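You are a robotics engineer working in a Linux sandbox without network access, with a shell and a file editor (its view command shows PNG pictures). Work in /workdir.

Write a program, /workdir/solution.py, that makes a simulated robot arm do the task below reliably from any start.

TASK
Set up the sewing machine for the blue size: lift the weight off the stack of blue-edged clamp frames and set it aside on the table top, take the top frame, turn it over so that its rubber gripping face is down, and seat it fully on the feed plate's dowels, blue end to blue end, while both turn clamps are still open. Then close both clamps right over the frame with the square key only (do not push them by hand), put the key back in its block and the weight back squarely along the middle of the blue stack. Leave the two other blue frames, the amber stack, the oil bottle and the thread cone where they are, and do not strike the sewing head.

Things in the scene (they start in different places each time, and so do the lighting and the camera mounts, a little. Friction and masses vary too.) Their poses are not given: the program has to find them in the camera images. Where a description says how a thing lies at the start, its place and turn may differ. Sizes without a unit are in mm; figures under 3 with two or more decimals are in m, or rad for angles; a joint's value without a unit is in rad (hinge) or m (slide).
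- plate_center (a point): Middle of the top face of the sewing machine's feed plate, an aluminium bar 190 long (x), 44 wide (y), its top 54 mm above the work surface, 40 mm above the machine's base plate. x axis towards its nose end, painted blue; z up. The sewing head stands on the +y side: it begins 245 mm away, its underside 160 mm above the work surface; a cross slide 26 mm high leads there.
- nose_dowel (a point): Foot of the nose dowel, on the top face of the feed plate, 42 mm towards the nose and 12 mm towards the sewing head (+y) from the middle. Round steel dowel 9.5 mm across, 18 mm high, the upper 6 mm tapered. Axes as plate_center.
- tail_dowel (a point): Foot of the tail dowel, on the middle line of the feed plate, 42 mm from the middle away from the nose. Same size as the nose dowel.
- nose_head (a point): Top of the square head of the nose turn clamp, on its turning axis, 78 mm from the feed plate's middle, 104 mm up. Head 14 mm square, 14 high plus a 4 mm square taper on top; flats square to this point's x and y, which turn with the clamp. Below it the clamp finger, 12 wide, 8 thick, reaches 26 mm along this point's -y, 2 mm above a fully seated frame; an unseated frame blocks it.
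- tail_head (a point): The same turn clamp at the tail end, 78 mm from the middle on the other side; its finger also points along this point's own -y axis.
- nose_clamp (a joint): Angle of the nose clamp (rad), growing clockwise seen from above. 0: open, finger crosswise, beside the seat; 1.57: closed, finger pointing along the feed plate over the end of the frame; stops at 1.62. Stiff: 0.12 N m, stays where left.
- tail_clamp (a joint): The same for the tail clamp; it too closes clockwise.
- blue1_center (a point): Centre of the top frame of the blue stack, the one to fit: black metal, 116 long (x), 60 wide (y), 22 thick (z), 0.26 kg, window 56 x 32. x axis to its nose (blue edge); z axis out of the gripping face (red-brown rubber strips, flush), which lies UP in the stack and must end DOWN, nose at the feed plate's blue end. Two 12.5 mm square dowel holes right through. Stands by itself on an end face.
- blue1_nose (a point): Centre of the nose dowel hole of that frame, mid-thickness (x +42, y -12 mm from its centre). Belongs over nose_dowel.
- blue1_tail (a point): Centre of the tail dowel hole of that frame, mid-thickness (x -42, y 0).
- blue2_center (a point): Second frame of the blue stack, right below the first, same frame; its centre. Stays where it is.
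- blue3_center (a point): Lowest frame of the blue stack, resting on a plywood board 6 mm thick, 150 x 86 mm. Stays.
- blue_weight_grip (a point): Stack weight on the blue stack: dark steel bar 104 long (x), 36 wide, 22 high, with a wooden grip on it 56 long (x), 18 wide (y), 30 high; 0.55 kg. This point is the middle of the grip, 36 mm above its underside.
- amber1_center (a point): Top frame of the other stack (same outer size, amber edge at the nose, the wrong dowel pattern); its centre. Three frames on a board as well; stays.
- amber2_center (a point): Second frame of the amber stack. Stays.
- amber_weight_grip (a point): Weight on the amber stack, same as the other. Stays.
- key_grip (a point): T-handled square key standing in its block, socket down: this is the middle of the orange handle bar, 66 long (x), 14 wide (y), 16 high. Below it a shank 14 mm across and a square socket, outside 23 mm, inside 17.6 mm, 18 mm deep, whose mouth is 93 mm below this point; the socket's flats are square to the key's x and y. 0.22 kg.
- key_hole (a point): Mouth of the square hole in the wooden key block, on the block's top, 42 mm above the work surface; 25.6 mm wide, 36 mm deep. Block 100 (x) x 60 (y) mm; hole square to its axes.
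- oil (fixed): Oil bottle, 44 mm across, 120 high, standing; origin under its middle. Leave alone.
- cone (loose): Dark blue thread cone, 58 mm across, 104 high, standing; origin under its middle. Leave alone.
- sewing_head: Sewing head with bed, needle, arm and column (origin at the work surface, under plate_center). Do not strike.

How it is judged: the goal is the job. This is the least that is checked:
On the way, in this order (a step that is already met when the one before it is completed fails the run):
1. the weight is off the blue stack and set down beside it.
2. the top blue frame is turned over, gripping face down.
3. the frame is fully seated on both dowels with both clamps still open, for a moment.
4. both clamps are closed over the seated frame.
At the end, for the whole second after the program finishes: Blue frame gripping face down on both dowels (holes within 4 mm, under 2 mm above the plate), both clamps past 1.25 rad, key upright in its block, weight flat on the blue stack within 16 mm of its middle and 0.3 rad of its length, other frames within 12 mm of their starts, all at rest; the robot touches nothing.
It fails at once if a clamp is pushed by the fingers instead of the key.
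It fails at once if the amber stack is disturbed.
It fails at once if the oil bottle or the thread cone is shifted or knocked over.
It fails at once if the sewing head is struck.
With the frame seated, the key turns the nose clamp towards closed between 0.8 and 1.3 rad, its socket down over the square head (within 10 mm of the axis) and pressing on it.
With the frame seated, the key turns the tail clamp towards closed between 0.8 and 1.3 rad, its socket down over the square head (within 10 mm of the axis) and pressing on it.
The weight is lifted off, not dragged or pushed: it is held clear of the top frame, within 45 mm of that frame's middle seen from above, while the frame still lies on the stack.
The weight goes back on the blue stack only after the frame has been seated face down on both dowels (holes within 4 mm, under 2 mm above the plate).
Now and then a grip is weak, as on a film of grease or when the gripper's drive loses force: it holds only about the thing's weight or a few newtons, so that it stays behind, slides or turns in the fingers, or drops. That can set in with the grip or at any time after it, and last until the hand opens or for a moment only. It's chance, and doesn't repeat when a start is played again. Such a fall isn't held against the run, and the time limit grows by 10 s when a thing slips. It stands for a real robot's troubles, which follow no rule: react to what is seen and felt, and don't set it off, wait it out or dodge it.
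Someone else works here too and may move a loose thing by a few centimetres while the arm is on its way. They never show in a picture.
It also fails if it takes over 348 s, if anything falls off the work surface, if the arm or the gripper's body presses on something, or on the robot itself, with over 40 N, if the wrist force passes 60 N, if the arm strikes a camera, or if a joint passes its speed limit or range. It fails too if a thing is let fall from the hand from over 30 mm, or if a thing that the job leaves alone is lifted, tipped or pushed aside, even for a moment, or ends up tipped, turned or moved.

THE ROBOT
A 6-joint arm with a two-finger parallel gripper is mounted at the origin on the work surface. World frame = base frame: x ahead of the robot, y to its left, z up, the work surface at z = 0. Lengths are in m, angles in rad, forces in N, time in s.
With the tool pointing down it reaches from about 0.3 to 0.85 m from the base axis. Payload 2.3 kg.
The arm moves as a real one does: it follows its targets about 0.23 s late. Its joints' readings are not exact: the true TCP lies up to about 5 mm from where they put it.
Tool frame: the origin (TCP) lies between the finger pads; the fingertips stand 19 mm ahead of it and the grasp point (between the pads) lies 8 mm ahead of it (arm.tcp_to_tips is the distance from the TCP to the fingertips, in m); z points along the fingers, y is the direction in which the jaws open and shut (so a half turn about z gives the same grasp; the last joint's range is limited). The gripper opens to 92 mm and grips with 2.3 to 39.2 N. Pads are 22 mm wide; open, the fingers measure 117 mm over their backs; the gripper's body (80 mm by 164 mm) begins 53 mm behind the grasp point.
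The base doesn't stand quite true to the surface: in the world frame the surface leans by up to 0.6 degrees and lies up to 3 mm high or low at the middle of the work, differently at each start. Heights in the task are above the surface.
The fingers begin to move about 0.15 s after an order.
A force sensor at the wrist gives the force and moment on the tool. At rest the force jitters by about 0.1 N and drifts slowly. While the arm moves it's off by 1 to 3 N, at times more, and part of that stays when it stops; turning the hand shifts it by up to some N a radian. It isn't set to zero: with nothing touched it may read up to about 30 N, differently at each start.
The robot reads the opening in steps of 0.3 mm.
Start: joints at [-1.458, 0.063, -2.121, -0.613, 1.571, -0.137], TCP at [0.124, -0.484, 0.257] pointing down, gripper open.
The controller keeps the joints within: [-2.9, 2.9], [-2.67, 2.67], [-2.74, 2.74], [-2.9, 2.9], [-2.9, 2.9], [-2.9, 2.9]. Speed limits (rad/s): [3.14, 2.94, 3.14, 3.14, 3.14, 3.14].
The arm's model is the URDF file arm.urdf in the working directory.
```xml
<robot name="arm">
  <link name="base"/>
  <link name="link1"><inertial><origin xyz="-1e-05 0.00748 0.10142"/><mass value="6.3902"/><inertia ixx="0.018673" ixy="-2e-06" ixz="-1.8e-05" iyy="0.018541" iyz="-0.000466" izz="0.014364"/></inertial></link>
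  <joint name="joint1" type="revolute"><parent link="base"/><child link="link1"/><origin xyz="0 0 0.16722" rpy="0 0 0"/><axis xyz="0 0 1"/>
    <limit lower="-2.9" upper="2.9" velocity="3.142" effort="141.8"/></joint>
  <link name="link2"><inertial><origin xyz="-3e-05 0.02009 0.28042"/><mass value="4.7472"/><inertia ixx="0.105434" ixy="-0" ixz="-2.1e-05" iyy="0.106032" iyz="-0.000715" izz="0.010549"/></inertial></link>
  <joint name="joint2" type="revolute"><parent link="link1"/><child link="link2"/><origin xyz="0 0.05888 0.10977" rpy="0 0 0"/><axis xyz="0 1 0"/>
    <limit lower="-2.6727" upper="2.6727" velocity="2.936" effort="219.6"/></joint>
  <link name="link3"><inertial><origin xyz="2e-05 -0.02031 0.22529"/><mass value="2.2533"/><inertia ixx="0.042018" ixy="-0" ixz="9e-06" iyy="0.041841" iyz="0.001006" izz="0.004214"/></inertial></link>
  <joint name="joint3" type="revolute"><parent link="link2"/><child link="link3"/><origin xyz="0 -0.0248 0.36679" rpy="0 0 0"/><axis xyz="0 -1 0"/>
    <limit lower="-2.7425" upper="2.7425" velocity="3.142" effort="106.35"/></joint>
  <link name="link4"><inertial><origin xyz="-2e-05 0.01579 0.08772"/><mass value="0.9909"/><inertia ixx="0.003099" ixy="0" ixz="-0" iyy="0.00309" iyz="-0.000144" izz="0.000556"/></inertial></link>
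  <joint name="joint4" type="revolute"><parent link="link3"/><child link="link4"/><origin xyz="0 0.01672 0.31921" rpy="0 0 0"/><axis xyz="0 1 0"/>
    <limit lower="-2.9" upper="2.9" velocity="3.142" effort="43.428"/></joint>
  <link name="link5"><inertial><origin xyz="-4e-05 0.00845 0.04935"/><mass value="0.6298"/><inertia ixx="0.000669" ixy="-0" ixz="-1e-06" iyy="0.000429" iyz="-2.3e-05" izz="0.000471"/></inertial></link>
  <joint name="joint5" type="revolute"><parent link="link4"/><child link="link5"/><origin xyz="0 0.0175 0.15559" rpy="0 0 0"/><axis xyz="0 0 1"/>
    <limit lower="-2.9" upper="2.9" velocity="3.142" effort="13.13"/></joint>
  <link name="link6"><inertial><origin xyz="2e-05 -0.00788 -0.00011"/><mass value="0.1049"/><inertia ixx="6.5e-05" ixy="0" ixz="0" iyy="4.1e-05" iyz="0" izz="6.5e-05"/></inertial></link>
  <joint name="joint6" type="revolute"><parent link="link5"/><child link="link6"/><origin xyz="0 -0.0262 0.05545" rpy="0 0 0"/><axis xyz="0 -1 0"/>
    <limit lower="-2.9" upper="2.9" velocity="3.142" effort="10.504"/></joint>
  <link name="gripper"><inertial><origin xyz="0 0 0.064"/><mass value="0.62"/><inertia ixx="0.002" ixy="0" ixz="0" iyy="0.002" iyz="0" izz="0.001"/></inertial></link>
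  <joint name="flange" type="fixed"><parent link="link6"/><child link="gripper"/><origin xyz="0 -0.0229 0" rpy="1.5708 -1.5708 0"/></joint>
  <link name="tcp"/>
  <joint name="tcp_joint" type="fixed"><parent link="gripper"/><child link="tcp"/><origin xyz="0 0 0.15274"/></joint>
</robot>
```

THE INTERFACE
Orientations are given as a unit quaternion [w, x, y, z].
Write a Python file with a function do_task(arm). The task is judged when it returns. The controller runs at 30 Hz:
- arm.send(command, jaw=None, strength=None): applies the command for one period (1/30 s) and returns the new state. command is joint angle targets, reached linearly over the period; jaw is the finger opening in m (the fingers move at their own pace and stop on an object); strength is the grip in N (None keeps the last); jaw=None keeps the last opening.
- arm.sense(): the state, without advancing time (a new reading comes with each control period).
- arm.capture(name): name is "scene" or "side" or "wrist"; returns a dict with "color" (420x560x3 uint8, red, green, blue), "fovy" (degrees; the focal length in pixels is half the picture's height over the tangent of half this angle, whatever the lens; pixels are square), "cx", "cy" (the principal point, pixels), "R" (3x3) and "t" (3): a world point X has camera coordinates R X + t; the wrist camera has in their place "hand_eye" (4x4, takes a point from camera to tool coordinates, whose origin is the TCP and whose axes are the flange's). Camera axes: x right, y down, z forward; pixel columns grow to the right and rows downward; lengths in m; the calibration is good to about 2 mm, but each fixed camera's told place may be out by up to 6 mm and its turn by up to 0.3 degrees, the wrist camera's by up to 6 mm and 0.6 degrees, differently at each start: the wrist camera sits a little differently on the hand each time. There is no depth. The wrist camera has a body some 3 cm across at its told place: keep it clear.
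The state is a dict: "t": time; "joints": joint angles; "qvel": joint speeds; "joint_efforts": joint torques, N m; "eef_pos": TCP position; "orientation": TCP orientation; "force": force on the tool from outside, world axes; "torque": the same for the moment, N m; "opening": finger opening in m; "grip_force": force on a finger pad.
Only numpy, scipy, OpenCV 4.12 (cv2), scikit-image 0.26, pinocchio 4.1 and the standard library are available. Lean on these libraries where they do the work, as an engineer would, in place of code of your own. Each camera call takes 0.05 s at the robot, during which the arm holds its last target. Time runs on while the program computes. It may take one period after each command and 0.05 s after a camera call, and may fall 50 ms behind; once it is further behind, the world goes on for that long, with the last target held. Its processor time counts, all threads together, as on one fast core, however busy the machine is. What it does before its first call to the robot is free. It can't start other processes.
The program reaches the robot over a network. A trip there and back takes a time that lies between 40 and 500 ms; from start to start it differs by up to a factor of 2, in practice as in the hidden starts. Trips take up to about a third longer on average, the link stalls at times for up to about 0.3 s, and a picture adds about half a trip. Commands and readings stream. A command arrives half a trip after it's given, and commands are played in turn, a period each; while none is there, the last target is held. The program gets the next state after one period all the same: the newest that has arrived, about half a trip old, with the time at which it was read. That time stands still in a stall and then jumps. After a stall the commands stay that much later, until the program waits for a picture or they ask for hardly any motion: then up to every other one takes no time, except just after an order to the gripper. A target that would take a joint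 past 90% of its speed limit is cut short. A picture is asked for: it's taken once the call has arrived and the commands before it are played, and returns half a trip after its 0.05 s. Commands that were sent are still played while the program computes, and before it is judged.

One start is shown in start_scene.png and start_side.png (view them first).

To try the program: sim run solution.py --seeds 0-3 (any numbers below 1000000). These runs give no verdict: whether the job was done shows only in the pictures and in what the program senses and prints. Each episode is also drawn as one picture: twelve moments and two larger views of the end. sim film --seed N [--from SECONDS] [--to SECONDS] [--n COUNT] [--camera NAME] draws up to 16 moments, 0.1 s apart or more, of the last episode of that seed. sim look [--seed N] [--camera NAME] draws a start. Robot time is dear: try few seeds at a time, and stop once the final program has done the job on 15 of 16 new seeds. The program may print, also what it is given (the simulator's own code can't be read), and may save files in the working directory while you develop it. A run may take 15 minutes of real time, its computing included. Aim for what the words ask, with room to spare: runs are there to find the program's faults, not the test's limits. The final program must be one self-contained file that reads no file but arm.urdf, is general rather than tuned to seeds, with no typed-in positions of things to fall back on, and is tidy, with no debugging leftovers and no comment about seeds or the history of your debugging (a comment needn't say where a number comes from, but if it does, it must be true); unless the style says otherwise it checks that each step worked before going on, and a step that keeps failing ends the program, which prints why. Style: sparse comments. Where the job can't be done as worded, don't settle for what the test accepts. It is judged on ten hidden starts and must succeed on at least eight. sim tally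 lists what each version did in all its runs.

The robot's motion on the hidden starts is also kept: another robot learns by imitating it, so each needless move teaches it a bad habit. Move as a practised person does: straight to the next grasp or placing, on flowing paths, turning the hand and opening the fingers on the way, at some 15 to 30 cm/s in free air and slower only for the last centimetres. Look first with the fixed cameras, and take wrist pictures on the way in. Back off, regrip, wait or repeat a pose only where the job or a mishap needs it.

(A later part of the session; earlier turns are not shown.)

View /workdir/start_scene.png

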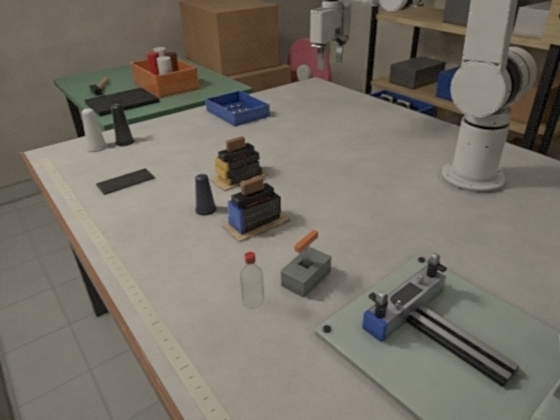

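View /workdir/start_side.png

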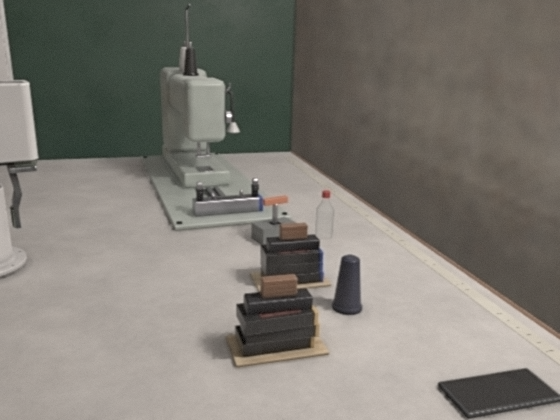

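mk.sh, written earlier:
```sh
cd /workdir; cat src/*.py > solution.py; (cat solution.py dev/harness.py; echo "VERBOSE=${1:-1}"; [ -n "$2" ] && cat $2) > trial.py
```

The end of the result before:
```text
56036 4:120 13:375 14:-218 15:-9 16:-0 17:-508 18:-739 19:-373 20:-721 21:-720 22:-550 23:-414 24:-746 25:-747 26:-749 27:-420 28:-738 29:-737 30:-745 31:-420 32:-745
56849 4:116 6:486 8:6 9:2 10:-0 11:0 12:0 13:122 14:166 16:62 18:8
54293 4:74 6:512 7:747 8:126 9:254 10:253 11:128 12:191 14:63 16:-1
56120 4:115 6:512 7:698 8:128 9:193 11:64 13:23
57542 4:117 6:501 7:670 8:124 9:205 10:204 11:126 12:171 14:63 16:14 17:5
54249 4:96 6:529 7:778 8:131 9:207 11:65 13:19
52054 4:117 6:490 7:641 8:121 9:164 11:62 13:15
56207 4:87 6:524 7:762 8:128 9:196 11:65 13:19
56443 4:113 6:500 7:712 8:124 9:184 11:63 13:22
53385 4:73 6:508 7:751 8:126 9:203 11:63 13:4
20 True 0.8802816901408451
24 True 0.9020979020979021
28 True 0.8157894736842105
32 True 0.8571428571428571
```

```bash
cd /workdir && cat > dev/t20.py <<'E'
from rd import *
from collections import defaultdict
rng=np.random.default_rng(0);S=defaultdict(list)
for tag in '54293 56120 57542 54249 52054 56207 56443 53385'.split():
    R=load(tag);V=views(R);step=None
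    for r in R:
        if r[0]=='step':step=r[1]
        if r[0]=='fit' and r[1]>3 and r[2] in('frame','weight','key','key block','blue stack') and step!='close_clamp':
            for n in range(4):
                j=job(V,r[1],'post');t=j.world.D[r[2]]
                if t.parent is not None:break
                T=j.pose(t);a=rng.uniform(0,6.3);d=rng.uniform(.015,.05)*(n>0)
                j.world.put(t,shifted(T,d*np.array([np.cos(a),np.sin(a),0]))@rigid(turn=rng.uniform(-.35,.35)*(n>0)*T[2,:3]),planar(.002,.02)+RESTING)
                t0=time.process_time();ok=j.track(V[r[1]]['v'],t,MOVED);e=offset(T,j.pose(t))
                S[step,r[2]].append(('.' if norm(e[:3])<.003 and norm(e[3:])<.04 else 'W') if ok else 'n')
for k in S:print(k,''.join(S[k]))
print(time.process_time()-t0)
E
python dev/t20.py
```

```text
('park_weight', 'frame') ................................
('park_weight', 'weight') ...........W....................
('stand_frame', 'frame') ................................
('seat_frame', 'frame') .....W..................................
('take_key', 'key block') ..n.......n..................n..
('take_key', 'key') ....................................
('return_key', 'key block') ..........................W...........n..n......
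('return_weight', 'weight') ................................................................
('return_weight', 'blue stack') ...........................W....
0.1332496949999964
```

```bash
cd /workdir && PYTHONPATH=dev python - <<'E'
from ed import *
p='src/f_job.py'
edit(p,(between(p,'        count = 400 if spread[3]','        shift, turn ='),'''        freedom, fits = np.minimum(spread + RESTING, planar(3 * MM, 0.04, 3 * MM, 0.04)), []
        for extent, count in ((np.minimum(spread, planar(10 * MM, 0.15, 1, 1)), 80), (spread, 250), (spread, 700)):
            start, _ = world.search([view], thing.shape, before, extent, [thing], count=count)
            fits.append((start, world.trial(view, thing, start, freedom)[1]))
            if fits[-1][1].support > 0.8:
                break
        guess, _ = max(fits, key=lambda fit: fit[1].length * fit[1].support)
'''),
('self.frame, planar(20 * MM, 0.35, 4 * MM)):','self.frame, MOVED):'),
('not any(self.track(view, self.pile, spread) for spread in (planar(15 * MM, 0.35, 4 * MM), MOVED))','not self.track(view, self.pile, MOVED)'),
('MOVED = planar(45 * MM, 0.45, 4 * MM)','MOVED = planar(50 * MM, 0.45, 4 * MM)'))
edit('dev/t20.py',("else 'n')","else 'n');S['t',n>0].append(time.process_time()-t0)"),("print(k,''.join(S[k]))","print(k,''.join(S[k]) if k[0]!='t' else np.percentile(S[k],(50,90,100)))"))
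E
python dev/t20.py
```

```text
('park_weight', 'frame') ................................
('t', False) [0.179 0.248 0.559]
('t', True) [0.311 0.471 0.722]
('park_weight', 'weight') ........W.......................
('stand_frame', 'frame') ................................
('seat_frame', 'frame') ........................................
('take_key', 'key block') ..........n.....................
('take_key', 'key') ....................................
('return_key', 'key block') ................................................
('return_weight', 'weight') ................................................................
('return_weight', 'blue stack') ................................
0.12913551599999096
```

```bash
cd /workdir && (cat dev/fault.py; echo "PLANS={'56036':[('stand_frame',1.2,'drop'),('close_clamp',1.3,'drop'),('close_clamp',9.6,'drop')],'56443':[('park_weight',0.3,'weak'),('stand_frame',0.8,'weak'),('seat_frame',3.75,'drop'),('return_key',2.9,'drop'),('return_weight',0.6,'weak')]}") > dev/x.py
sh dev/mk.sh 0 dev/x.py; sim run trial.py --seeds 2,9
```

```text
seed 2: ran (79.95 s, 2.45 s of it while the program computed)
  peaks (forces smoothed over 0.04 s; joint_speed as a share of its limit): {'wrist_N': 15.1, 'joint_speed': 0.54}
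  printed:
    run 56443 survey cpu 1.81
      6.5 INJECT park_weight weak
     16.0 INJECT stand_frame weak
     32.5 INJECT seat_frame drop
     60.7 INJECT return_key drop
     62.0 !! return key: the key slipped out of the fingers
     71.0 INJECT return_weight weak
    park_weight@1.4 stand_frame@11.2 seat_frame@22.2 take_key@34.1 close_clamp@38.9 close_clamp@48.2 return_key@57.2 look_for_missing@62.0 return_weight@64.8
    gaps [3.7, -0.5, 1.1, 0.2, -1.2, 0.5] angles [1.59, 1.56]
seed 9: ran (107.06 s, 6.41 s of it while the program computed)
  peaks (forces smoothed over 0.04 s; joint_speed as a share of its limit): {'wrist_N': 15.91, 'joint_speed': 0.57}
  printed:
    run 56036 survey cpu 1.76
     15.5 INJECT stand_frame drop
     16.6 !! stand frame: the frame slipped out of the fingers
     49.0 INJECT close_clamp drop
     50.2 !! close clamp: the key slipped out of the fingers
     52.7 !! take key: the key cannot be taken in the usual way
     62.8 !! take key: the key cannot be taken in the usual way
     88.3 INJECT close_clamp drop
     89.7 !! close clamp: the key slipped out of the fingers
          v28 side key 0.13 inn [ 0. -0.  0.  0.  0. -0.]
     92.3 !! take key: the key cannot be taken in the usual way
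     97.2 !! recover: the fingers did not close on the key
     97.2 !! take key: the key cannot be taken in the usual way
    101.0 !! recover: the fingers did not close on the key
    101.0 !! take key: the key cannot be taken in the usual way
    104.8 !! recover: the fingers did not close on the key
    Stopped: 'take key' was tried 7 times: the fingers did not close on the key
    park_weight@1.1 stand_frame@10.5 look_for_missing@16.6 stand_frame@19.7 seat_frame@32.2 take_key@43.7 close_clamp@47.8 look_for_missing@50.2 take_key@52.7 recover@52.7 take_key@62.8 recover@62.8 take_key@73.7 close_clamp@78.5 close_clamp@87.3 look_for_missing@89.7 take_key@92.3 recover@92.3 take_key@97.2 recover@97.2 take_key@101.0 recover@101.0
    gaps [3.7, 0.1, 2.5, 0.5, -0.6, -0.1] angles [1.56, 0.0]
seed 2 drawn, picture: /workdir/pics/film_41_2.png
seed 9 drawn, picture: /workdir/pics/film_41_9.png
2 run
```

```bash
cd /workdir && python dev/fits.py 56036 | tail -22 | cut -c1-150;  python dev/two.py 56036:26,27,29,30,31,33; python dev/rd.py 56036 log 95.3 97.6 4;  python dev/rd.py 56443 log 32.2 34.5 3
```

View /workdir/pics/z.png

```text
   22 76.7 key 0.79 [430.1 -43.8  93.   -0.    0.   -8.1] cam [-2.2 -1.5  1.7 -6.  -3.8 -0.6] q6 -0.13
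close_clamp 78.5
   23 81.4 key 0.87 [ -0.1   0.    8.  179.8  14.4   0.2] cam [-2.3 -1.5  1.7 -5.9 -3.8 -0.7] q6 -1.18
   23 81.4 feed plate 0.9 [545.1 244.   54.    0.    0.    3.2] cam [-2.3 -1.5  1.7 -6.2 -3.8 -0.6] q6 -1.18
   23 81.4 tail clamp 0.69 [-78.   -0.    0.   -0.    0.  173.1] cam [-2.2 -1.6  1.7 -6.3 -3.9 -0.6] q6 -1.18
   23 81.4 frame 0.93 [545.  245.   65.2 179.5  -0.5   3.5] cam [-2.2 -1.5  1.7 -6.3 -3.9 -0.6] q6 -1.18
   24 86.8 feed plate 0.91 [544.9 243.6  54.    0.    0.    3.2] cam [-2.2 -1.6  1.7 -6.3 -4.3 -0.6] q6 0.61
   24 86.8 tail clamp 0.74 [-78.   -0.    0.   -0.   -0.   90.4] cam [-2.2 -1.6  1.7 -6.4 -4.2 -0.7] q6 0.61
close_clamp 87.3
look_for_missing 89.7
   26 91.5 key 0.91 [630.3 223.3  92.7   5.5  31.2  66.9] cam [-2.2 -1.6  1.7 -6.4 -4.2 -0.7] q6 0.22
   27 91.9 key 0.6 [630.5 223.2  93.5   5.5  31.2  66.9] cam [-2.2 -1.6  1.7 -6.4 -4.1 -0.7] q6 0.22
   28 92.3 key 0.13 [630.5 223.2  93.5   5.5  31.2  66.9] cam [-2.2 -1.6  1.7 -6.4 -4.1 -0.7] q6 0.22
take_key 92.3
recover 92.3
   29 95.3 key 0.76 [630.6 222.8  95.2   2.   32.8  66.3] cam [-2.2 -1.6  1.7 -6.4 -4.1 -0.7] q6 -0.92
take_key 97.2
recover 97.2
   30 99.0 key 0.65 [630.5 223.2  96.1   1.9  35.1  65.5] cam [-2.2 -1.6  1.7 -6.4 -4.1 -0.7] q6 -0.93
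take_key 101.0
recover 101.0
   31 102.8 key 0.73 [630.4 223.3  96.2   2.   35.1  65.6] cam [-2.2 -1.6  1.7 -6.4 -4.1 -0.7] q6 -0.91
95.37 [629.6 201.4 172.6] [629.6 201.5 172.8] q6 -0.92 -0.92 F [0. 0. 0.] [0. 0. 0.] 28 27.9 0.0
95.51 [628.5 202.2 165.4] [629.6 201.4 172.9] q6 -0.92 -0.92 F [-0.  -0.2 -0.2] [ 0.01  0.01 -0.01] 28 27.9 0.0
95.63 [626.7 203.6 153.3] [629.7 201.3 172.9] q6 -0.92 -0.92 F [-0.1 -0.  -0.1] [0.01 0.   0.  ] 28 27.9 0.0
95.78 [625.6 204.1 141.4] [629.9 201.2 172.9] q6 -0.92 -0.92 F [-0.3 -0.3  0.1] [ 0.01  0.   -0.01] 28 27.9 0.0
95.89 [625.1 203.7 127.7] [631.  200.8 170.7] q6 -0.92 -0.92 F [-0.5 -0.2  0.8] [ 0.   -0.   -0.01] 28 27.9 0.0
96.03 [624.6 203.5 114.5] [628.2 202.1 159.7] q6 -0.92 -0.92 F [-0.7  0.2 -0.1] [ 0.01  0.01 -0.  ] 28 27.9 0.0
96.17 [624.4 203.4 109.1] [626.1 203.3 146.1] q6 -0.92 -0.92 F [0.3 0.1 0.4] [ 0.03  0.02 -0.  ] 28 27.9 0.0
96.30 [624.5 203.4 111.1] [625.6 203.5 134.5] q6 -0.92 -0.92 F [-0.2  0.1  0.2] [ 0.02  0.01 -0.01] 28 27.9 0.0
96.44 [624.5 203.4 111.3] [624.9 203.3 120.8] q6 -0.92 -0.92 F [-0.1 -0.1 -0.2] [ 0.03  0.02 -0.01] 0 27.9 0.0
96.57 [624.5 203.4 111.3] [624.  203.1 112.4] q6 -0.92 -0.92 F [ 0.1  0.2 -0.9] [ 0.02  0.02 -0.01] 0 27.9 0.0
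96.72 [624.5 203.4 111.3] [624.5 203.3 111.5] q6 -0.92 -0.92 F [-0.3 -0.   0.1] [0.02 0.02 0.  ] 0 27.9 0.0
96.84 [624.5 203.4 111.3] [625.  203.2 111.9] q6 -0.92 -0.92 F [ 3.9 -2.6 -0.1] [-0.47 -0.84 -0.  ] 0 20.0 2.6
96.97 [624.5 203.4 111.3] [625.2 203.2 112.2] q6 -0.92 -0.92 F [ 3.7 -1.7  0.4] [-0.3  -0.78 -0.05] 28 17.6 37.8
97.09 [624.5 203.4 111.3] [625.2 203.2 112.2] q6 -0.92 -0.92 F [ 4.  -2.2  0.5] [-0.43 -0.81 -0.06] 28 17.6 37.8
97.22 [624.5 203.4 111.3] [625.2 203.3 112.2] q6 -0.92 -0.92 F [ 4.1 -2.6  0.7] [-0.49 -0.85 -0.05] 28 17.6 37.8
97.42 [624.9 203.6 120. ] [624.9 203.7 112. ] q6 -0.92 -0.92 F [-0.3 -0.  -0.2] [ 0.04  0.03 -0.01] 28 22.1 0.0
97.56 [625.7 203.9 141. ] [624.4 203.9 111.5] q6 -0.92 -0.92 F [-0.2  0.1 -0. ] [ 0.03  0.02 -0.02] 28 27.6 0.0
32.22 [529.3 234.  101.3] [528.6 211.9 143.6] q6 0.41 0.37 F [0. 0. 0.] [0. 0. 0.] 0 60.0 12.0
32.30 [529.3 234.   98.9] [529.3 222.4 142.5] q6 0.41 0.39 F [0.1 0.4 0.2] [ 0.05 -0.    0.  ] 0 60.0 12.0
32.42 [529.3 234.   94.9] [529.8 231.9 135.2] q6 0.41 0.4 F [-0.   0.2  0.4] [ 0.06 -0.01  0.  ] 0 60.0 12.0
32.48 [529.3 234.1  90.9] [529.7 233.3 130. ] q6 0.41 0.41 F [-0.1  0.   0.5] [ 0.03 -0.02  0.01] 0 60.0 12.0
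32.62 [529.3 234.1  86.9] [528.7 233.7 111.6] q6 0.41 0.41 F [-0.4 -0.6 -0.5] [ 0.01  0.03 -0.01] 74 60.0 12.0
32.69 [529.3 234.1  82.9] [528.3 233.6 104.9] q6 0.41 0.41 F [-0.2 -0.4 -0.8] [ 0.01  0.02 -0.01] 74 60.0 12.0
32.81 [529.3 234.1  79.1] [528.9 233.8 101.1] q6 0.41 0.41 F [-0.  -0.2 -0.4] [ 0.01  0.   -0.  ] 74 60.0 12.0
32.92 [529.3 234.1  79.8] [529.6 234.   99.2] q6 0.41 0.41 F [-0.6 -0.5  0.1] [ 0.   -0.01 -0.01] 0 60.0 12.0
33.01 [529.3 234.1  80.3] [529.8 234.1  95.9] q6 0.41 0.41 F [ 0.1 -0.5 -0.1] [-0.    0.   -0.01] 0 60.0 12.0
33.12 [529.3 234.1  79.8] [529.7 234.   91.2] q6 0.41 0.41 F [-0.3 -0.3  1.7] [-0.02 -0.14 -0.02] 0 62.1 0.0
33.17 [529.3 234.1  79.4] [529.7 234.1  88.9] q6 0.41 0.41 F [-0.2 -0.4  2. ] [-0.02 -0.14 -0.02] 0 68.1 0.0
33.32 [529.3 234.1  79. ] [529.5 234.1  83. ] q6 0.41 0.41 F [-0.2  0.1  1.7] [-0.02 -0.13 -0.  ] 0 73.6 0.0
33.42 [529.3 234.1  78.6] [529.2 234.   80.3] q6 0.41 0.41 F [-0.1 -0.2  1.7] [-0.01 -0.14 -0.01] 0 67.9 0.0
33.52 [529.3 234.1  78.2] [529.2 234.   80.3] q6 0.41 0.41 F [-0.2 -0.3  0.6] [ 0.02 -0.02 -0.  ] 0 60.0 12.0
33.62 [529.3 234.1  77.8] [529.2 234.1  80.3] q6 0.41 0.41 F [-0.2 -0.3 -0.1] [ 0.    0.02 -0.01] 0 60.0 12.0
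33.72 [529.3 234.1  77.4] [529.4 234.1  80.3] q6 0.41 0.41 F [-0.8 -0.5  2.3] [-0.09 -0.04 -0.03] 0 60.0 12.0
33.81 [529.6 234.2  80.3] [529.7 234.2  80.3] q6 0.41 0.41 F [-1.2 -0.7  5. ] [-0.21 -0.12 -0.06] 0 60.0 12.0
33.90 [529.6 234.2  80.3] [529.9 234.3  80.3] q6 0.41 0.41 F [-2.  -1.   8.1] [-0.31 -0.22 -0.08] 88 60.0 12.0
34.02 [529.6 234.2  80.3] [530.2 234.4  80.3] q6 0.41 0.41 F [-2.2 -1.   9.7] [-0.35 -0.27 -0.09] 88 60.0 12.0
34.11 [529.6 234.2  80.3] [530.3 234.4  80.2] q6 0.41 0.41 F [-2.3 -0.8 11.2] [-0.37 -0.3  -0.08] 88 60.0 12.0
34.22 [527.5 234.4  84.8] [530.5 234.5  80.2] q6 0.41 0.41 F [-2.7 -1.  12.5] [-0.39 -0.37 -0.07] 88 60.0 12.0
34.31 [521.9 234.8  97.2] [530.5 234.5  80.2] q6 0.42 0.41 F [-0.4 -0.8  6.5] [-0.26 -0.34 -0.04] 88 60.0 12.0
34.39 [515.1 235.3 111.9] [530.4 234.5  79.9] q6 0.42 0.41 F [-0.1 -0.2  2.1] [-0.01 -0.15 -0.01] 88 62.9 0.0
34.47 [511.3 234.4 122.3] [530.3 234.4  79.9] q6 0.42 0.41 F [ 0.1 -0.3  2. ] [-0.01 -0.14 -0.01] 88 71.0 0.0
```

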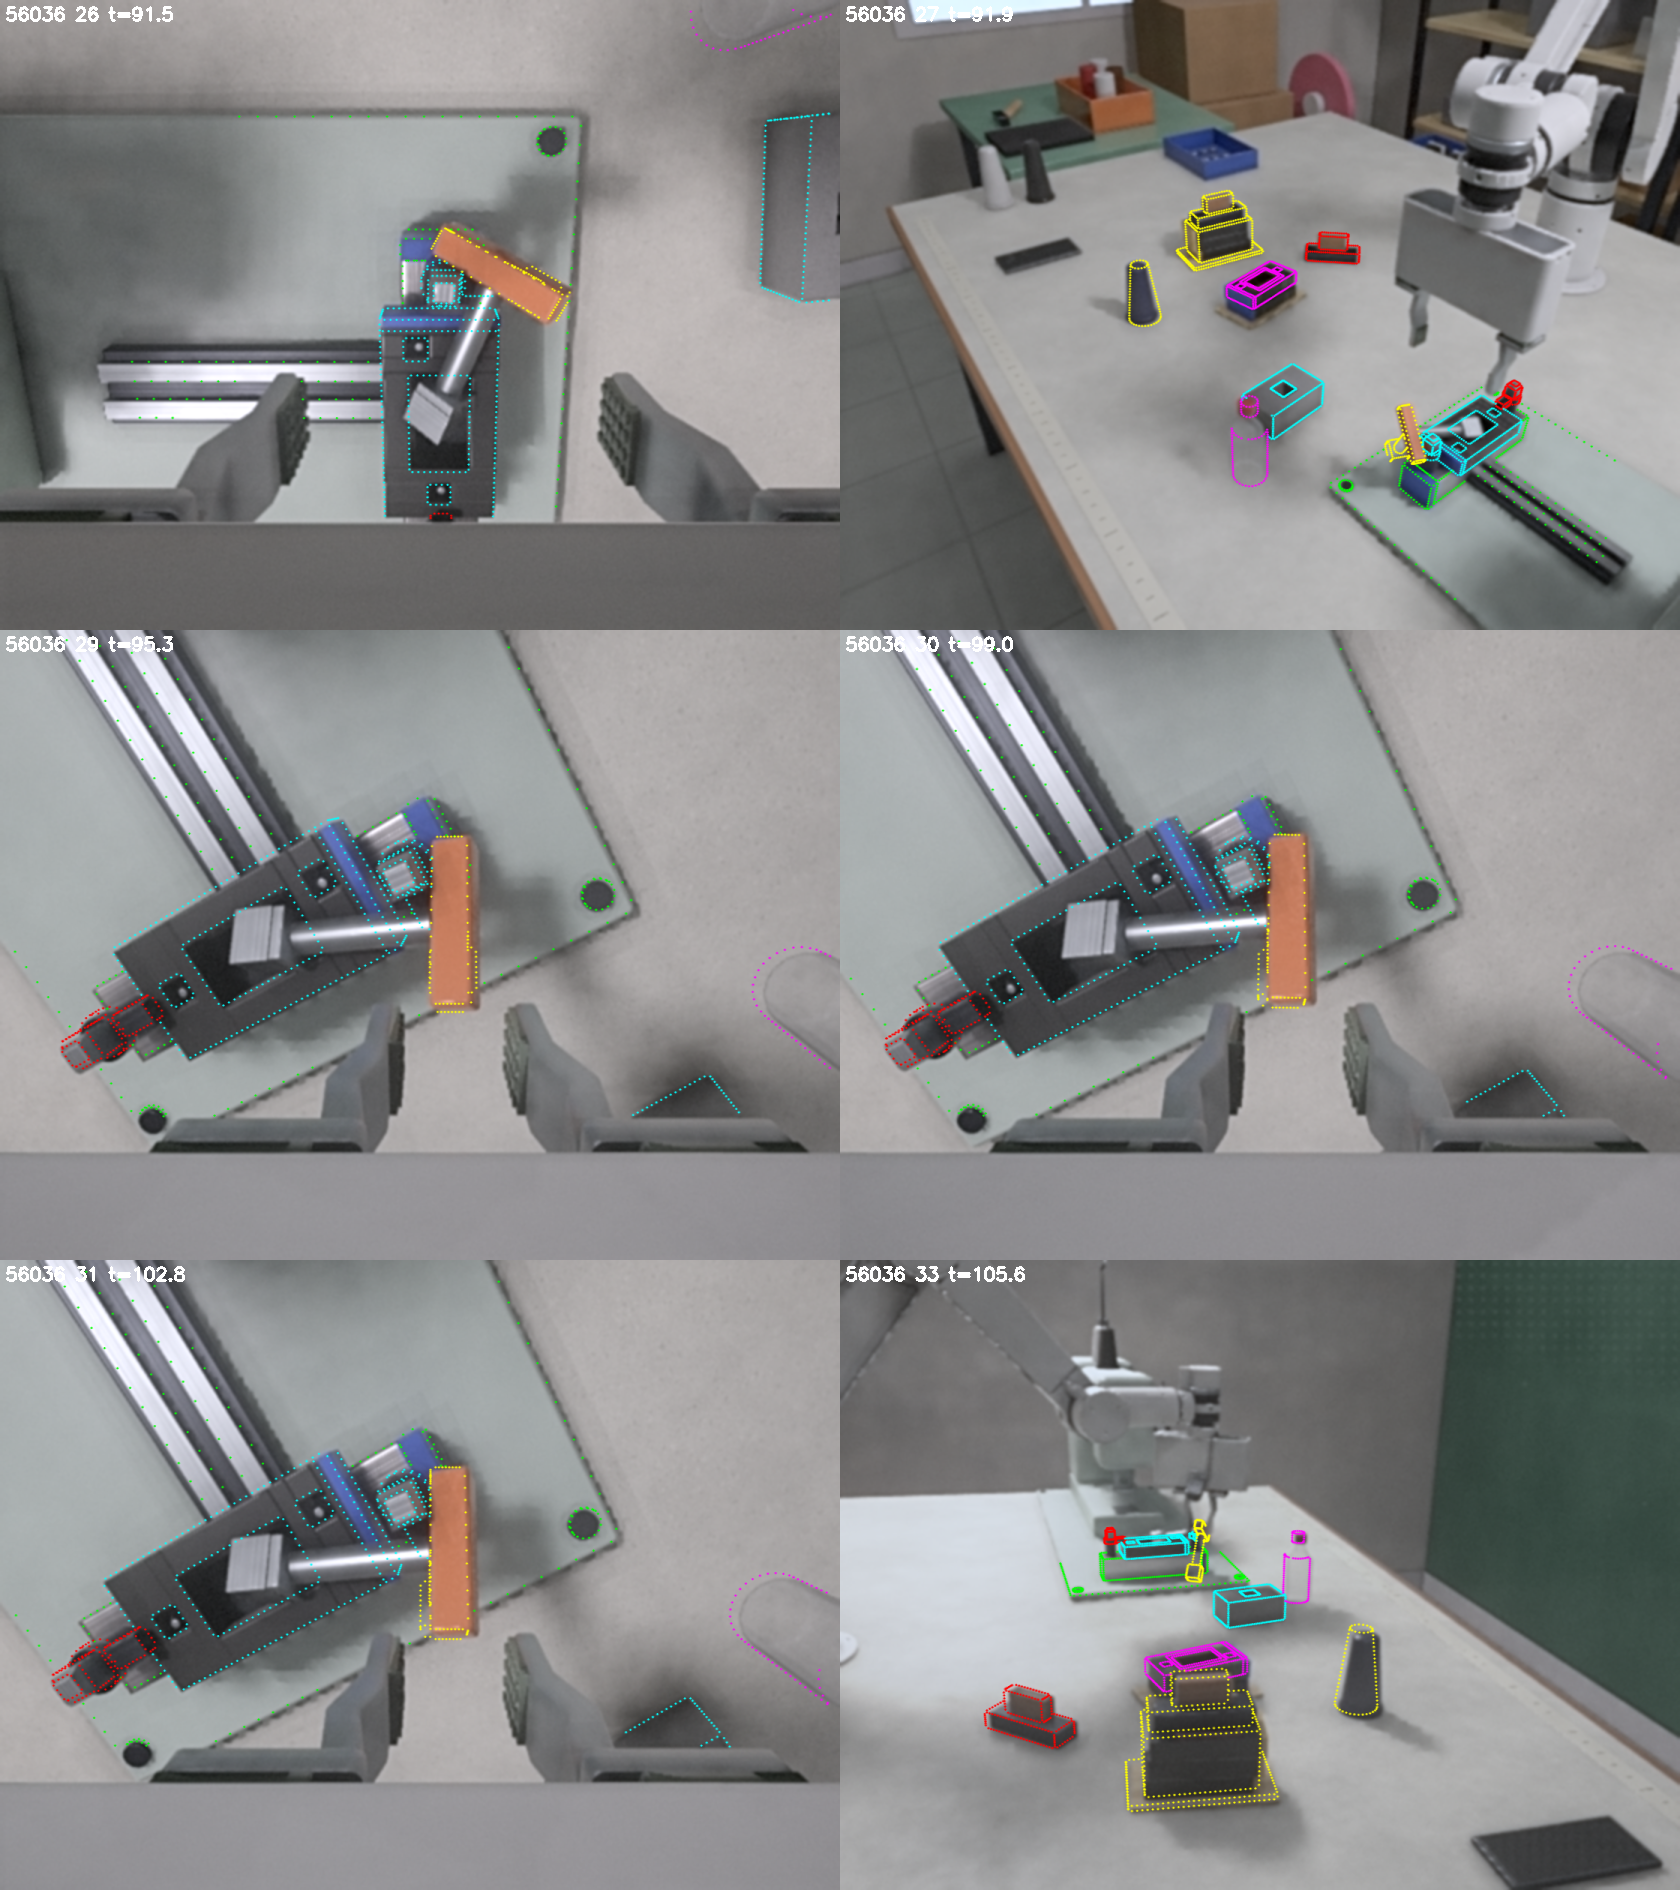

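```bash
cd /workdir && mkdir -p keep && for t in 56036 56849 56443; do cp runs/$t.pkl runs/k$t.pkl; done; PYTHONPATH=dev python - <<'E'
from ed import *
p='src/f_job.py'
edit(p,(between(p,'        fits = []\n        for T in [thing.last_rest]','        if thing is self.frame:\n            T = max'),'''
        def merit(T):
            points = carry(T, box_points(thing.shape.solids, 12 * MM))
            sunk = -min(points[:, 2].min(), *(world.gaps(points, other).min() for other in obstacles))
            fits = [world.trial(view, thing, T, planar(3 * MM, 0.03, 3 * MM, 0.03))[1] for view in views]
            return sum(fit.length * fit.support for fit in fits) * ramp(sunk, 16 * MM, 4 * MM)

        def refined(T, shift, turn, **effort):
            return world.search(views, thing.shape, T, planar(shift, turn, shift, turn), **effort)[0]

        T = max((refined(T, 15 * MM, 0.5, rounds=8, shrink=0.65) for T in [thing.last_rest] + [T for T, _ in found]),
                key=merit)
        if thing is self.key:  # the bright handle is found even where the shank is not
            spun = [T @ rigid(turn=a * EX) for a in np.arange(16) * np.pi / 8]
            T = max([T] + [refined(S, 3 * MM, 0.2, rounds=4, count=60) for S in spun], key=merit)
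'''),
('MOST_TRIES = 7','MOST_TRIES = 10'),
('''        if not robot.close(grasp.width, FIRM_GRIP if firmly else GRIP_FORCE[thing.name]):
            robot.open(opening)
            raise Mishap(f"the fingers did not close on the {thing.name}")
''','''        width = robot.close(FIRM_GRIP if firmly else GRIP_FORCE[thing.name])
        if abs(width - grasp.width) > 3 * MM:
            robot.open(opening)
            raise self.lose(thing, self.pose(thing), "was not between the fingers as expected")
'''))
p='src/e_motion.py'
edit(p,(between(p,'    def close(','    def open('),'''    def close(self, strength):
        """Closes the fingers and returns the opening at which they stop."""
        self.jaw, self.strength = 0.0, strength
        openings = deque(maxlen=3)
        for _ in range(90):
            self.send(self.q)
            openings.append(self.state["opening"])
            pressing = self.state["grip_force"] > 0.5 and len(openings) == 3 and np.ptp(openings) < 0.4 * MM
            if pressing or openings[-1] < 3 * MM:
                break
        return openings[-1]

'''))
E
cat > dev/t21.py <<'E'
from rd import *
ims=[]
for tag in sys.argv[1:]:
    R=load(tag);V=views(R)
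    for i,r in enumerate(R):
        if r[0]=='step' and r[1]=='look_for_missing':
            f=next(x for x in R[i:] if x[0]=='fit');k=f[1];j=job(V,k);name=f[2];th=getattr(j,name);old=world(f[4]);T0=old.pose(old.D[name])
            th.last_rest=shifted(T0,np.array([.1,.1,0]));place=T0[:3,3]+[.03,-.02,.05];vs=[V[k+n]['v'] for n in range(3)]
            t=time.process_time();T,sp=j.likeliest_pose(th,place,vs);j.world.put(th,T,sp);s=[round(j.world.measure(v,th),2) for v in vs]
            print(tag,k,name,show(T0),show(j.pose(th)),s,round(time.process_time()-t,1));ims.append(draw(j.world,vs[0],[th],1))
sheet(ims,3)
E
python dev/t21.py k56036 k56849 k56443
```

View /workdir/pics/z.png

```text
k56036 7 frame [423.9 -79.2  10.9  -0.   -0.  -34.2] [423.6 -78.3  11.   -0.1  -0.1 -34.1] [np.float64(0.97), np.float64(0.66), np.float64(0.57)] 8.2
k56036 15 key [ 500.   183.4   21.4   82.6    0.6 -167.4] [499.5 184.9  23.1 -81.9  -1.2  12.5] [np.float64(0.83), np.float64(0.61), np.float64(0.6)] 10.2
k56036 26 key [630.3 223.3  92.7   5.5  31.2  66.9] [630.6 223.4  93.6   5.5  31.3  66.9] [np.float64(0.91), np.float64(0.59), np.float64(0.13)] 9.8
k56849 8 frame [432.6  77.   30.  -90.1  -0.  -97. ] [432.6  78.1  30.  -90.1  -0.  -96.8] [np.float64(0.84), np.float64(0.64), np.float64(0.74)] 8.3
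k56849 20 key [616.8  32.3  34.8   0.  -75.   96.4] [615.6  31.6  32.1   0.   75.  -83.6] [np.float64(0.8), np.float64(0.61), np.float64(0.39)] 8.9
k56849 28 weight [ 377.  -238.2   12.8  107.     0.1  144.7] [ 378.  -237.5   13.  -107.    -0.1  -35.4] [np.float64(0.75), np.float64(0.84), np.float64(0.79)] 6.2
k56443 16 key [597.2  24.3  93.8  -0.   -0.  -20.3] [598.7  24.4  99.1  -0.1   0.  -20.8] [np.float64(0.78), np.float64(0.76), np.float64(0.62)] 9.1
```

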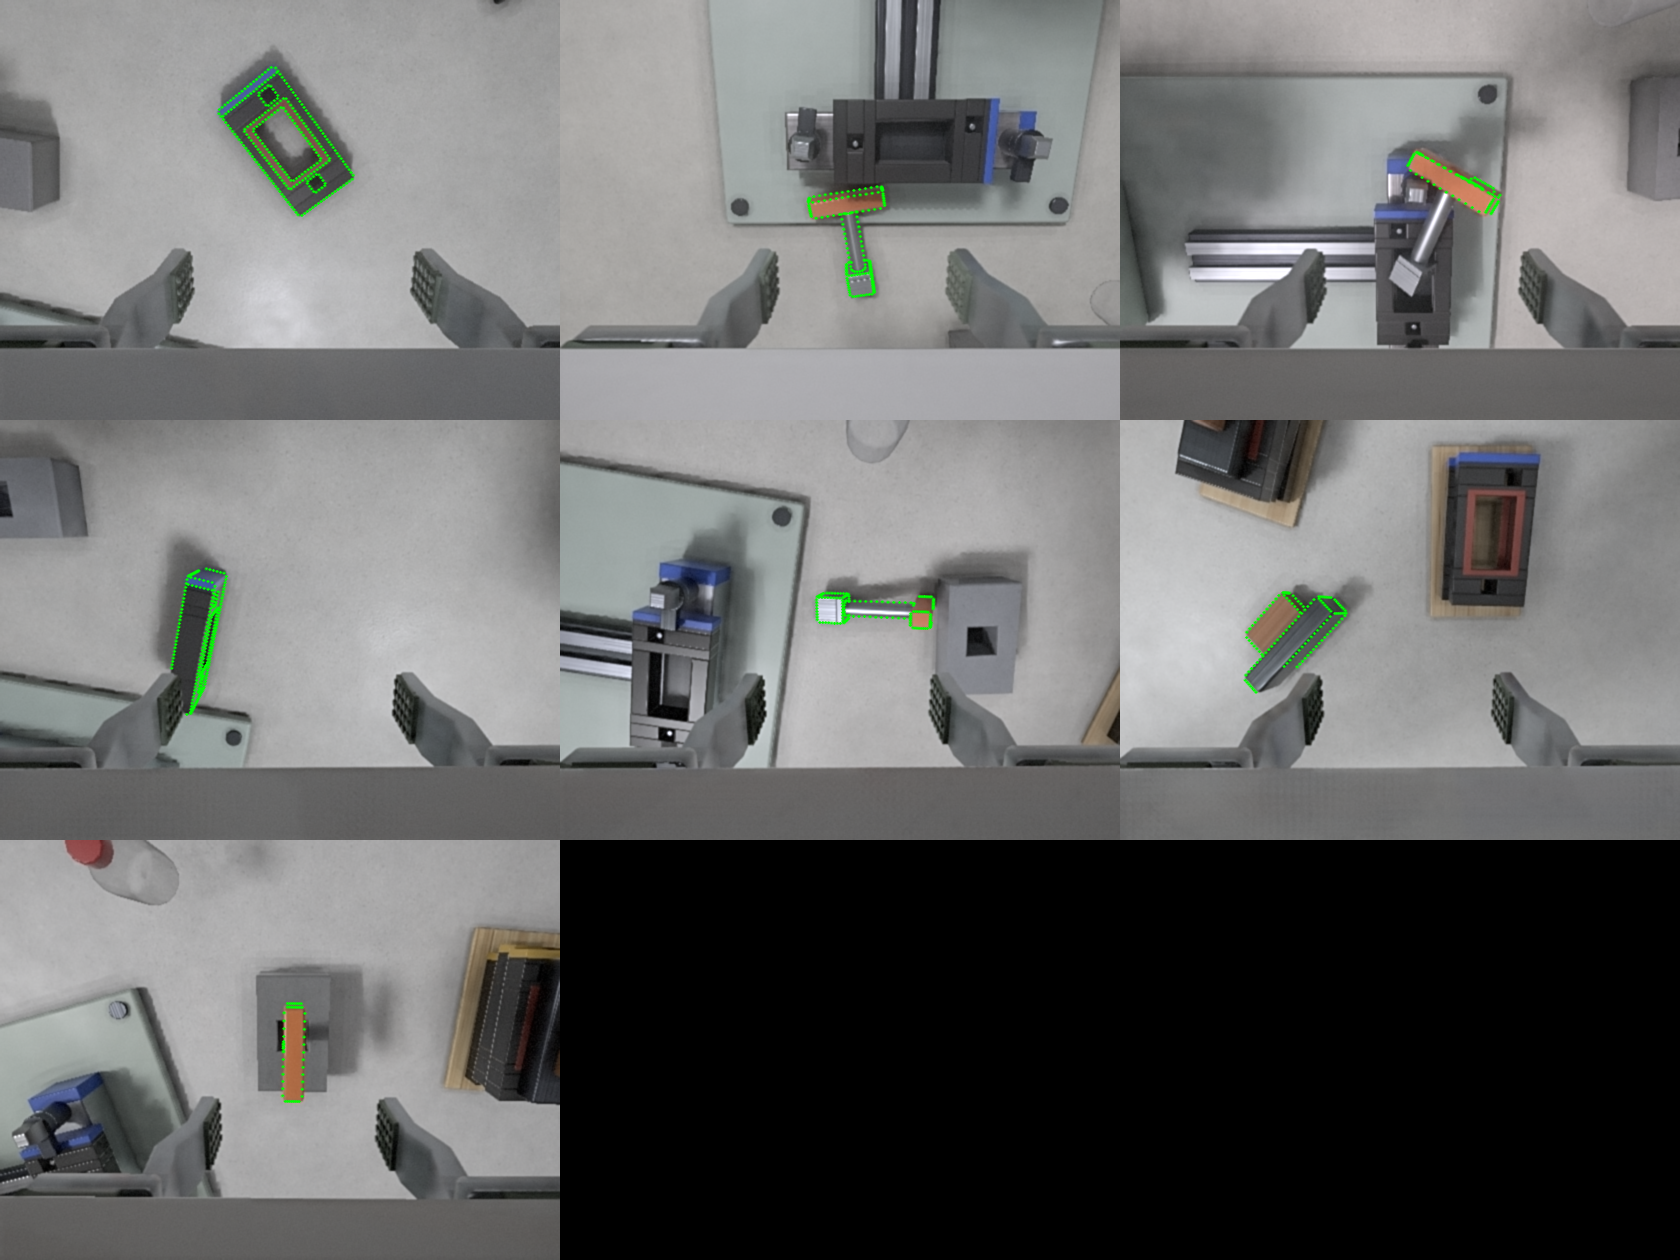

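```bash
cd /workdir && cat > dev/t22.py <<'E'
from rd import *
V=views(load('k56036'));j=job(V,26);w=j.world;th=j.key;vs=[V[26+n]['v'] for n in range(3)];old=world(V[26]['post']);T=old.pose(old.D['key']);ims=[]
for a in np.arange(16)*np.pi/8:
    S=w.search(vs,KEY,T@rigid(turn=a*EX),planar(.003,.2,.003,.2),rounds=4,count=60);P=carry(S[0],box_points(KEY.solids,.012))
    f=[w.trial(v,th,S[0],planar(.003,.03,.003,.03))[1] for v in vs]
    print(round(a,2),show(S[0]),round(S[1],2),[(round(x.length),round(x.support,2)) for x in f],{o.name:round(w.gaps(P,o).min()*1000) for o in w.things if w.gaps(P,o).min()<0})
E
python dev/t22.py
```

```text
0.0 [631.7 222.4  93.3  -8.6  33.7  66.5] 0.97 [(115, np.float64(0.45)), (93, np.float64(0.59)), (16, np.float64(0.3))] {'feed plate': -2, 'nose clamp': -1}
0.39 [633.  223.3  96.   47.1  26.6  64.9] 1.1 [(69, np.float64(0.57)), (68, np.float64(0.8)), (-7, np.float64(0.24))] {'feed plate': -12, 'nose clamp': -1, 'frame': -9}
0.79 [631.6 223.4  94.5  74.5  28.   67.1] 1.26 [(435, np.float64(0.82)), (145, np.float64(0.8)), (26, np.float64(0.38))] {'nose clamp': -1, 'frame': -11}
1.18 [632.  223.3  94.5  77.1  32.6  66.4] 1.26 [(418, np.float64(0.8)), (145, np.float64(0.79)), (25, np.float64(0.29))] {'nose clamp': -1, 'frame': -10}
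1.57 [631.4 221.4  92.7  79.1  32.6  66.1] 1.21 [(427, np.float64(0.81)), (144, np.float64(0.79)), (22, np.float64(0.23))] {'nose clamp': -2, 'frame': -10}
1.96 [632.8 222.8  96.2 133.6  30.4  65.6] 0.88 [(-48, np.float64(0.3)), (63, np.float64(0.53)), (15, np.float64(0.4))] {}
2.36 [633.4 223.4  95.9 157.9  30.5  65.7] 0.88 [(35, np.float64(0.44)), (54, np.float64(0.57)), (4, np.float64(0.28))] {}
2.75 [632.2 222.9  95.2 174.4  28.2  68. ] 0.92 [(75, np.float64(0.45)), (82, np.float64(0.51)), (-13, np.float64(0.17))] {'nose clamp': -1}
3.14 [ 630.6  223.3   92.3 -178.3   30.8   66.9] 0.88 [(121, np.float64(0.43)), (106, np.float64(0.58)), (-21, np.float64(0.07))] {'nose clamp': -2}
3.53 [ 631.7  222.9   95.4 -145.2   26.9   66.1] 0.73 [(-23, np.float64(0.33)), (16, np.float64(0.36)), (-30, np.float64(0.1))] {'nose clamp': -1}
3.93 [ 632.6  223.2   94.2 -108.7   29.    65. ] 0.83 [(126, np.float64(0.46)), (49, np.float64(0.43)), (-12, np.float64(0.16))] {}
4.32 [ 631.9  223.2   95.1 -100.9   30.2   67.6] 0.87 [(132, np.float64(0.44)), (58, np.float64(0.45)), (-15, np.float64(0.16))] {'nose clamp': -2}
4.71 [ 631.9  222.4   93.  -100.2   33.9   66.1] 0.87 [(122, np.float64(0.45)), (65, np.float64(0.48)), (-14, np.float64(0.13))] {'nose clamp': -2}
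5.11 [632.5 223.5  95.7 -51.6  27.   65.8] 0.87 [(-14, np.float64(0.35)), (32, np.float64(0.4)), (-17, np.float64(0.29))] {}
5.5 [632.7 223.3  94.7 -28.1  28.8  66.4] 0.91 [(77, np.float64(0.46)), (45, np.float64(0.54)), (13, np.float64(0.47))] {'feed plate': -1}
5.89 [631.8 221.8  92.8 -10.9  33.3  66.8] 0.99 [(140, np.float64(0.47)), (82, np.float64(0.59)), (16, np.float64(0.36))] {'feed plate': -3, 'nose clamp': -1}
```

```bash
cd /workdir && PYTHONPATH=dev python - <<'E'
from ed import *
p='src/f_job.py'
edit(p,('''            points = carry(T, box_points(thing.shape.solids, 12 * MM))
            sunk = -min(points[:, 2].min(), *(world.gaps(points, other).min() for other in obstacles))
''',''),('* ramp(sunk, 16 * MM, 4 * MM)','* ramp(share_sunk(T, obstacles), 0.45, 0.1)'),
('''        def merit(T):''','''        def share_sunk(T, others):
            core = carry(T, box_points(thing.shape.solids + [[4 * MM], [-4 * MM]], 8 * MM))
            return np.mean(np.min([core[:, 2], *(world.gaps(core, other) for other in others)], 0) < 0)

        def merit(T):'''),
('if abs(height) < 4 * MM:','if abs(height) < 4 * MM and share_sunk(T, world.things) == 0:'))
E
python dev/t21.py k56036 k56849 k56443; sh dev/mk.sh 0; sim run trial.py --seeds 11-14
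```

```text
k56036 7 frame [423.9 -79.2  10.9  -0.   -0.  -34.2] [423.6 -78.3  11.   -0.1  -0.1 -34.1] [np.float64(0.97), np.float64(0.66), np.float64(0.57)] 8.2
k56036 15 key [ 500.   183.4   21.4   82.6    0.6 -167.4] [499.5 184.9  23.1 -81.9  -1.2  12.5] [np.float64(0.83), np.float64(0.61), np.float64(0.6)] 9.7
k56036 26 key [630.3 223.3  92.7   5.5  31.2  66.9] [632.5 223.5  94.8  76.   32.6  66.3] [np.float64(0.81), np.float64(0.83), np.float64(0.27)] 10.6
k56849 8 frame [432.6  77.   30.  -90.1  -0.  -97. ] [432.6  78.1  30.  -90.1  -0.  -96.8] [np.float64(0.84), np.float64(0.64), np.float64(0.74)] 9.1
k56849 20 key [616.8  32.3  34.8   0.  -75.   96.4] [615.6  31.6  32.1   0.   75.  -83.6] [np.float64(0.8), np.float64(0.61), np.float64(0.39)] 9.5
k56849 28 weight [ 377.  -238.2   12.8  107.     0.1  144.7] [ 378.  -237.5   13.  -107.    -0.1  -35.4] [np.float64(0.75), np.float64(0.84), np.float64(0.79)] 7.4
k56443 16 key [597.2  24.3  93.8  -0.   -0.  -20.3] [598.7  24.4  99.1  -0.1   0.  -20.8] [np.float64(0.78), np.float64(0.76), np.float64(0.62)] 9.4
seed 11: ran (95.47 s, 1.97 s of it while the program computed)
  peaks (forces smoothed over 0.04 s; joint_speed as a share of its limit): {'wrist_N': 20.04, 'joint_speed': 0.44}
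  printed:
          v1 scene feed plate 0.33 inn [ 0.  0.  0. -0.  0. -0.]
          v2 side feed plate 0.48 inn [ -1.  -11.4  -2.6  -0.1  -0.    3.6]
    run 53972 survey cpu 1.95
          v9 wrist feed plate 0.33 inn [-0. -0.  0. -0.  0.  0.]
     29.3 !! seat frame: the feed plate is not to be made out
          v10 wrist feed plate 0.34 inn [-0.  0.  0. -0.  0.  0.]
     30.7 !! seat frame: the feed plate is not to be made out
          v13 wrist feed plate 0.34 inn [ 0.  0.  0. -0.  0. -0.]
     43.4 !! seat frame: the feed plate is not to be made out
          v14 wrist feed plate 0.34 inn [ 0.  0.  0. -0.  0. -0.]
     44.7 !! seat frame: the feed plate is not to be made out
          v17 wrist feed plate 0.29 inn [ 0. -0.  0.  0.  0.  0.]
     57.5 !! seat frame: the feed plate is not to be made out
          v18 wrist feed plate 0.32 inn [-0.  0.  0.  0.  0.  0.]
     58.8 !! seat frame: the feed plate is not to be made out
          v21 wrist feed plate 0.33 inn [-0.  0.  0.  0.  0.  0.]
     71.7 !! seat frame: the feed plate is not to be made out
          v22 wrist feed plate 0.31 inn [ 0. -0.  0. -0.  0. -0.]
     73.1 !! seat frame: the feed plate is not to be made out
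          v25 wrist feed plate 0.33 inn [ 0.  0. -0.  0.  0. -0.]
     86.0 !! seat frame: the feed plate is not to be made out
          v26 wrist feed plate 0.34 inn [-0.  0.  0. -0.  0. -0.]
     87.3 !! seat frame: the feed plate is not to be made out
    Stopped: 'seat frame' was tried 10 times: the feed plate is not to be made out
    park_weight@1.1 stand_frame@11.3 seat_frame@21.0 seat_frame@29.3 put_aside@30.7 seat_frame@36.5 seat_frame@43.4 put_aside@44.7 seat_frame@50.6 seat_frame@57.5 put_aside@58.8 seat_frame@64.8 seat_frame@71.7 put_aside@73.1 seat_frame@79.0 seat_frame@86.0 put_aside@87.3
    gaps [1.9, -0.3, 0.4, 0.2, 0.1, 0.3, 0.1] angles [0.0, 0.0]
seed 12: ran (76.57 s, 1.48 s of it while the program computed)
  peaks (forces smoothed over 0.04 s; joint_speed as a share of its limit): {'wrist_N': 25.88, 'joint_speed': 0.53}
  printed:
          v2 side feed plate 0.46 inn [-0.7 -1.4  0.8  0.1 -0.  -0.1]
    run 57212 survey cpu 1.55
    park_weight@1.1 stand_frame@11.0 seat_frame@22.3 take_key@34.0 close_clamp@38.9 close_clamp@47.5 return_key@56.0 return_weight@62.7
    gaps [1.3, -2.0, -2.2, 1.4, -0.3, -6.5, 1.3] angles [1.56, 1.56]
seed 13: ran (141.29 s, 1.33 s of it while the program computed)
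  peaks (forces smoothed over 0.04 s; joint_speed as a share of its limit): {'wrist_N': 20.8, 'joint_speed': 0.47}
  printed:
    run 52490 survey cpu 1.99
     34.3 !! take key: the key cannot be taken in the usual way
     66.8 !! return key: the key cannot be put down as it is held
     66.8 !! return key: the key cannot be put down as it is held
     66.8 !! return key: the key cannot be put down as it is held
     76.0 !! return key: the key cannot be put down as it is held
     85.0 !! return key: the key cannot be put down as it is held
     93.9 !! return key: the key cannot be put down as it is held
    102.8 !! return key: the key cannot be put down as it is held
    111.7 !! return key: the key cannot be put down as it is held
    120.7 !! return key: the key cannot be put down as it is held
    129.6 !! return key: the key cannot be put down as it is held
    Stopped: 'return key' was tried 10 times: the key cannot be put down as it is held
    park_weight@1.7 stand_frame@11.7 seat_frame@21.9 take_key@34.3 recover@34.3 take_key@44.4 close_clamp@48.5 close_clamp@57.4 return_key@66.8 return_key@66.8 return_key@66.8 put_aside@66.8 take_key@72.2 return_key@76.0 put_aside@76.0 take_key@81.2 return_key@85.0 put_aside@85.0 take_key@90.1 return_key@93.9 put_aside@93.9 take_key@99.0 return_key@102.8 put_aside@102.8 take_key@107.9 return_key@111.7 put_aside@111.7 take_key@116.8 return_key@120.7 put_aside@120.7 take_key@125.8 return_key@129.6 put_aside@129.6 take_key@134.7
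    gaps [3.2, 3.3, -0.1, 2.6, 0.7, -1.8, 0.8, 0.2, 0.5, 0.6, 0.5, 0.7, 0.3, 0.7] angles [1.57, 1.56]
seed 14: ran (86.0 s, 2.58 s of it while the program computed)
  peaks (forces smoothed over 0.04 s; joint_speed as a share of its limit): {'wrist_N': 24.65, 'joint_speed': 0.53}
  printed:
    run 56647 survey cpu 1.79
      7.4 !! park weight: the weight slipped out of the fingers
    park_weight@1.2 look_for_missing@7.4 park_weight@9.9 stand_frame@19.8 seat_frame@30.6 take_key@42.5 close_clamp@47.4 close_clamp@56.4 return_key@65.3 return_weight@72.1
    gaps [-0.0, -3.2, -1.3, -0.0, -2.5, -6.5, 3.0] angles [1.58, 1.62]
seed 11 drawn, picture: /workdir/pics/film_45_11.png
seed 12 drawn, picture: /workdir/pics/film_45_12.png
seed 13 drawn, picture: /workdir/pics/film_45_13.png
seed 14 drawn, picture: /workdir/pics/film_45_14.png
4 run
```

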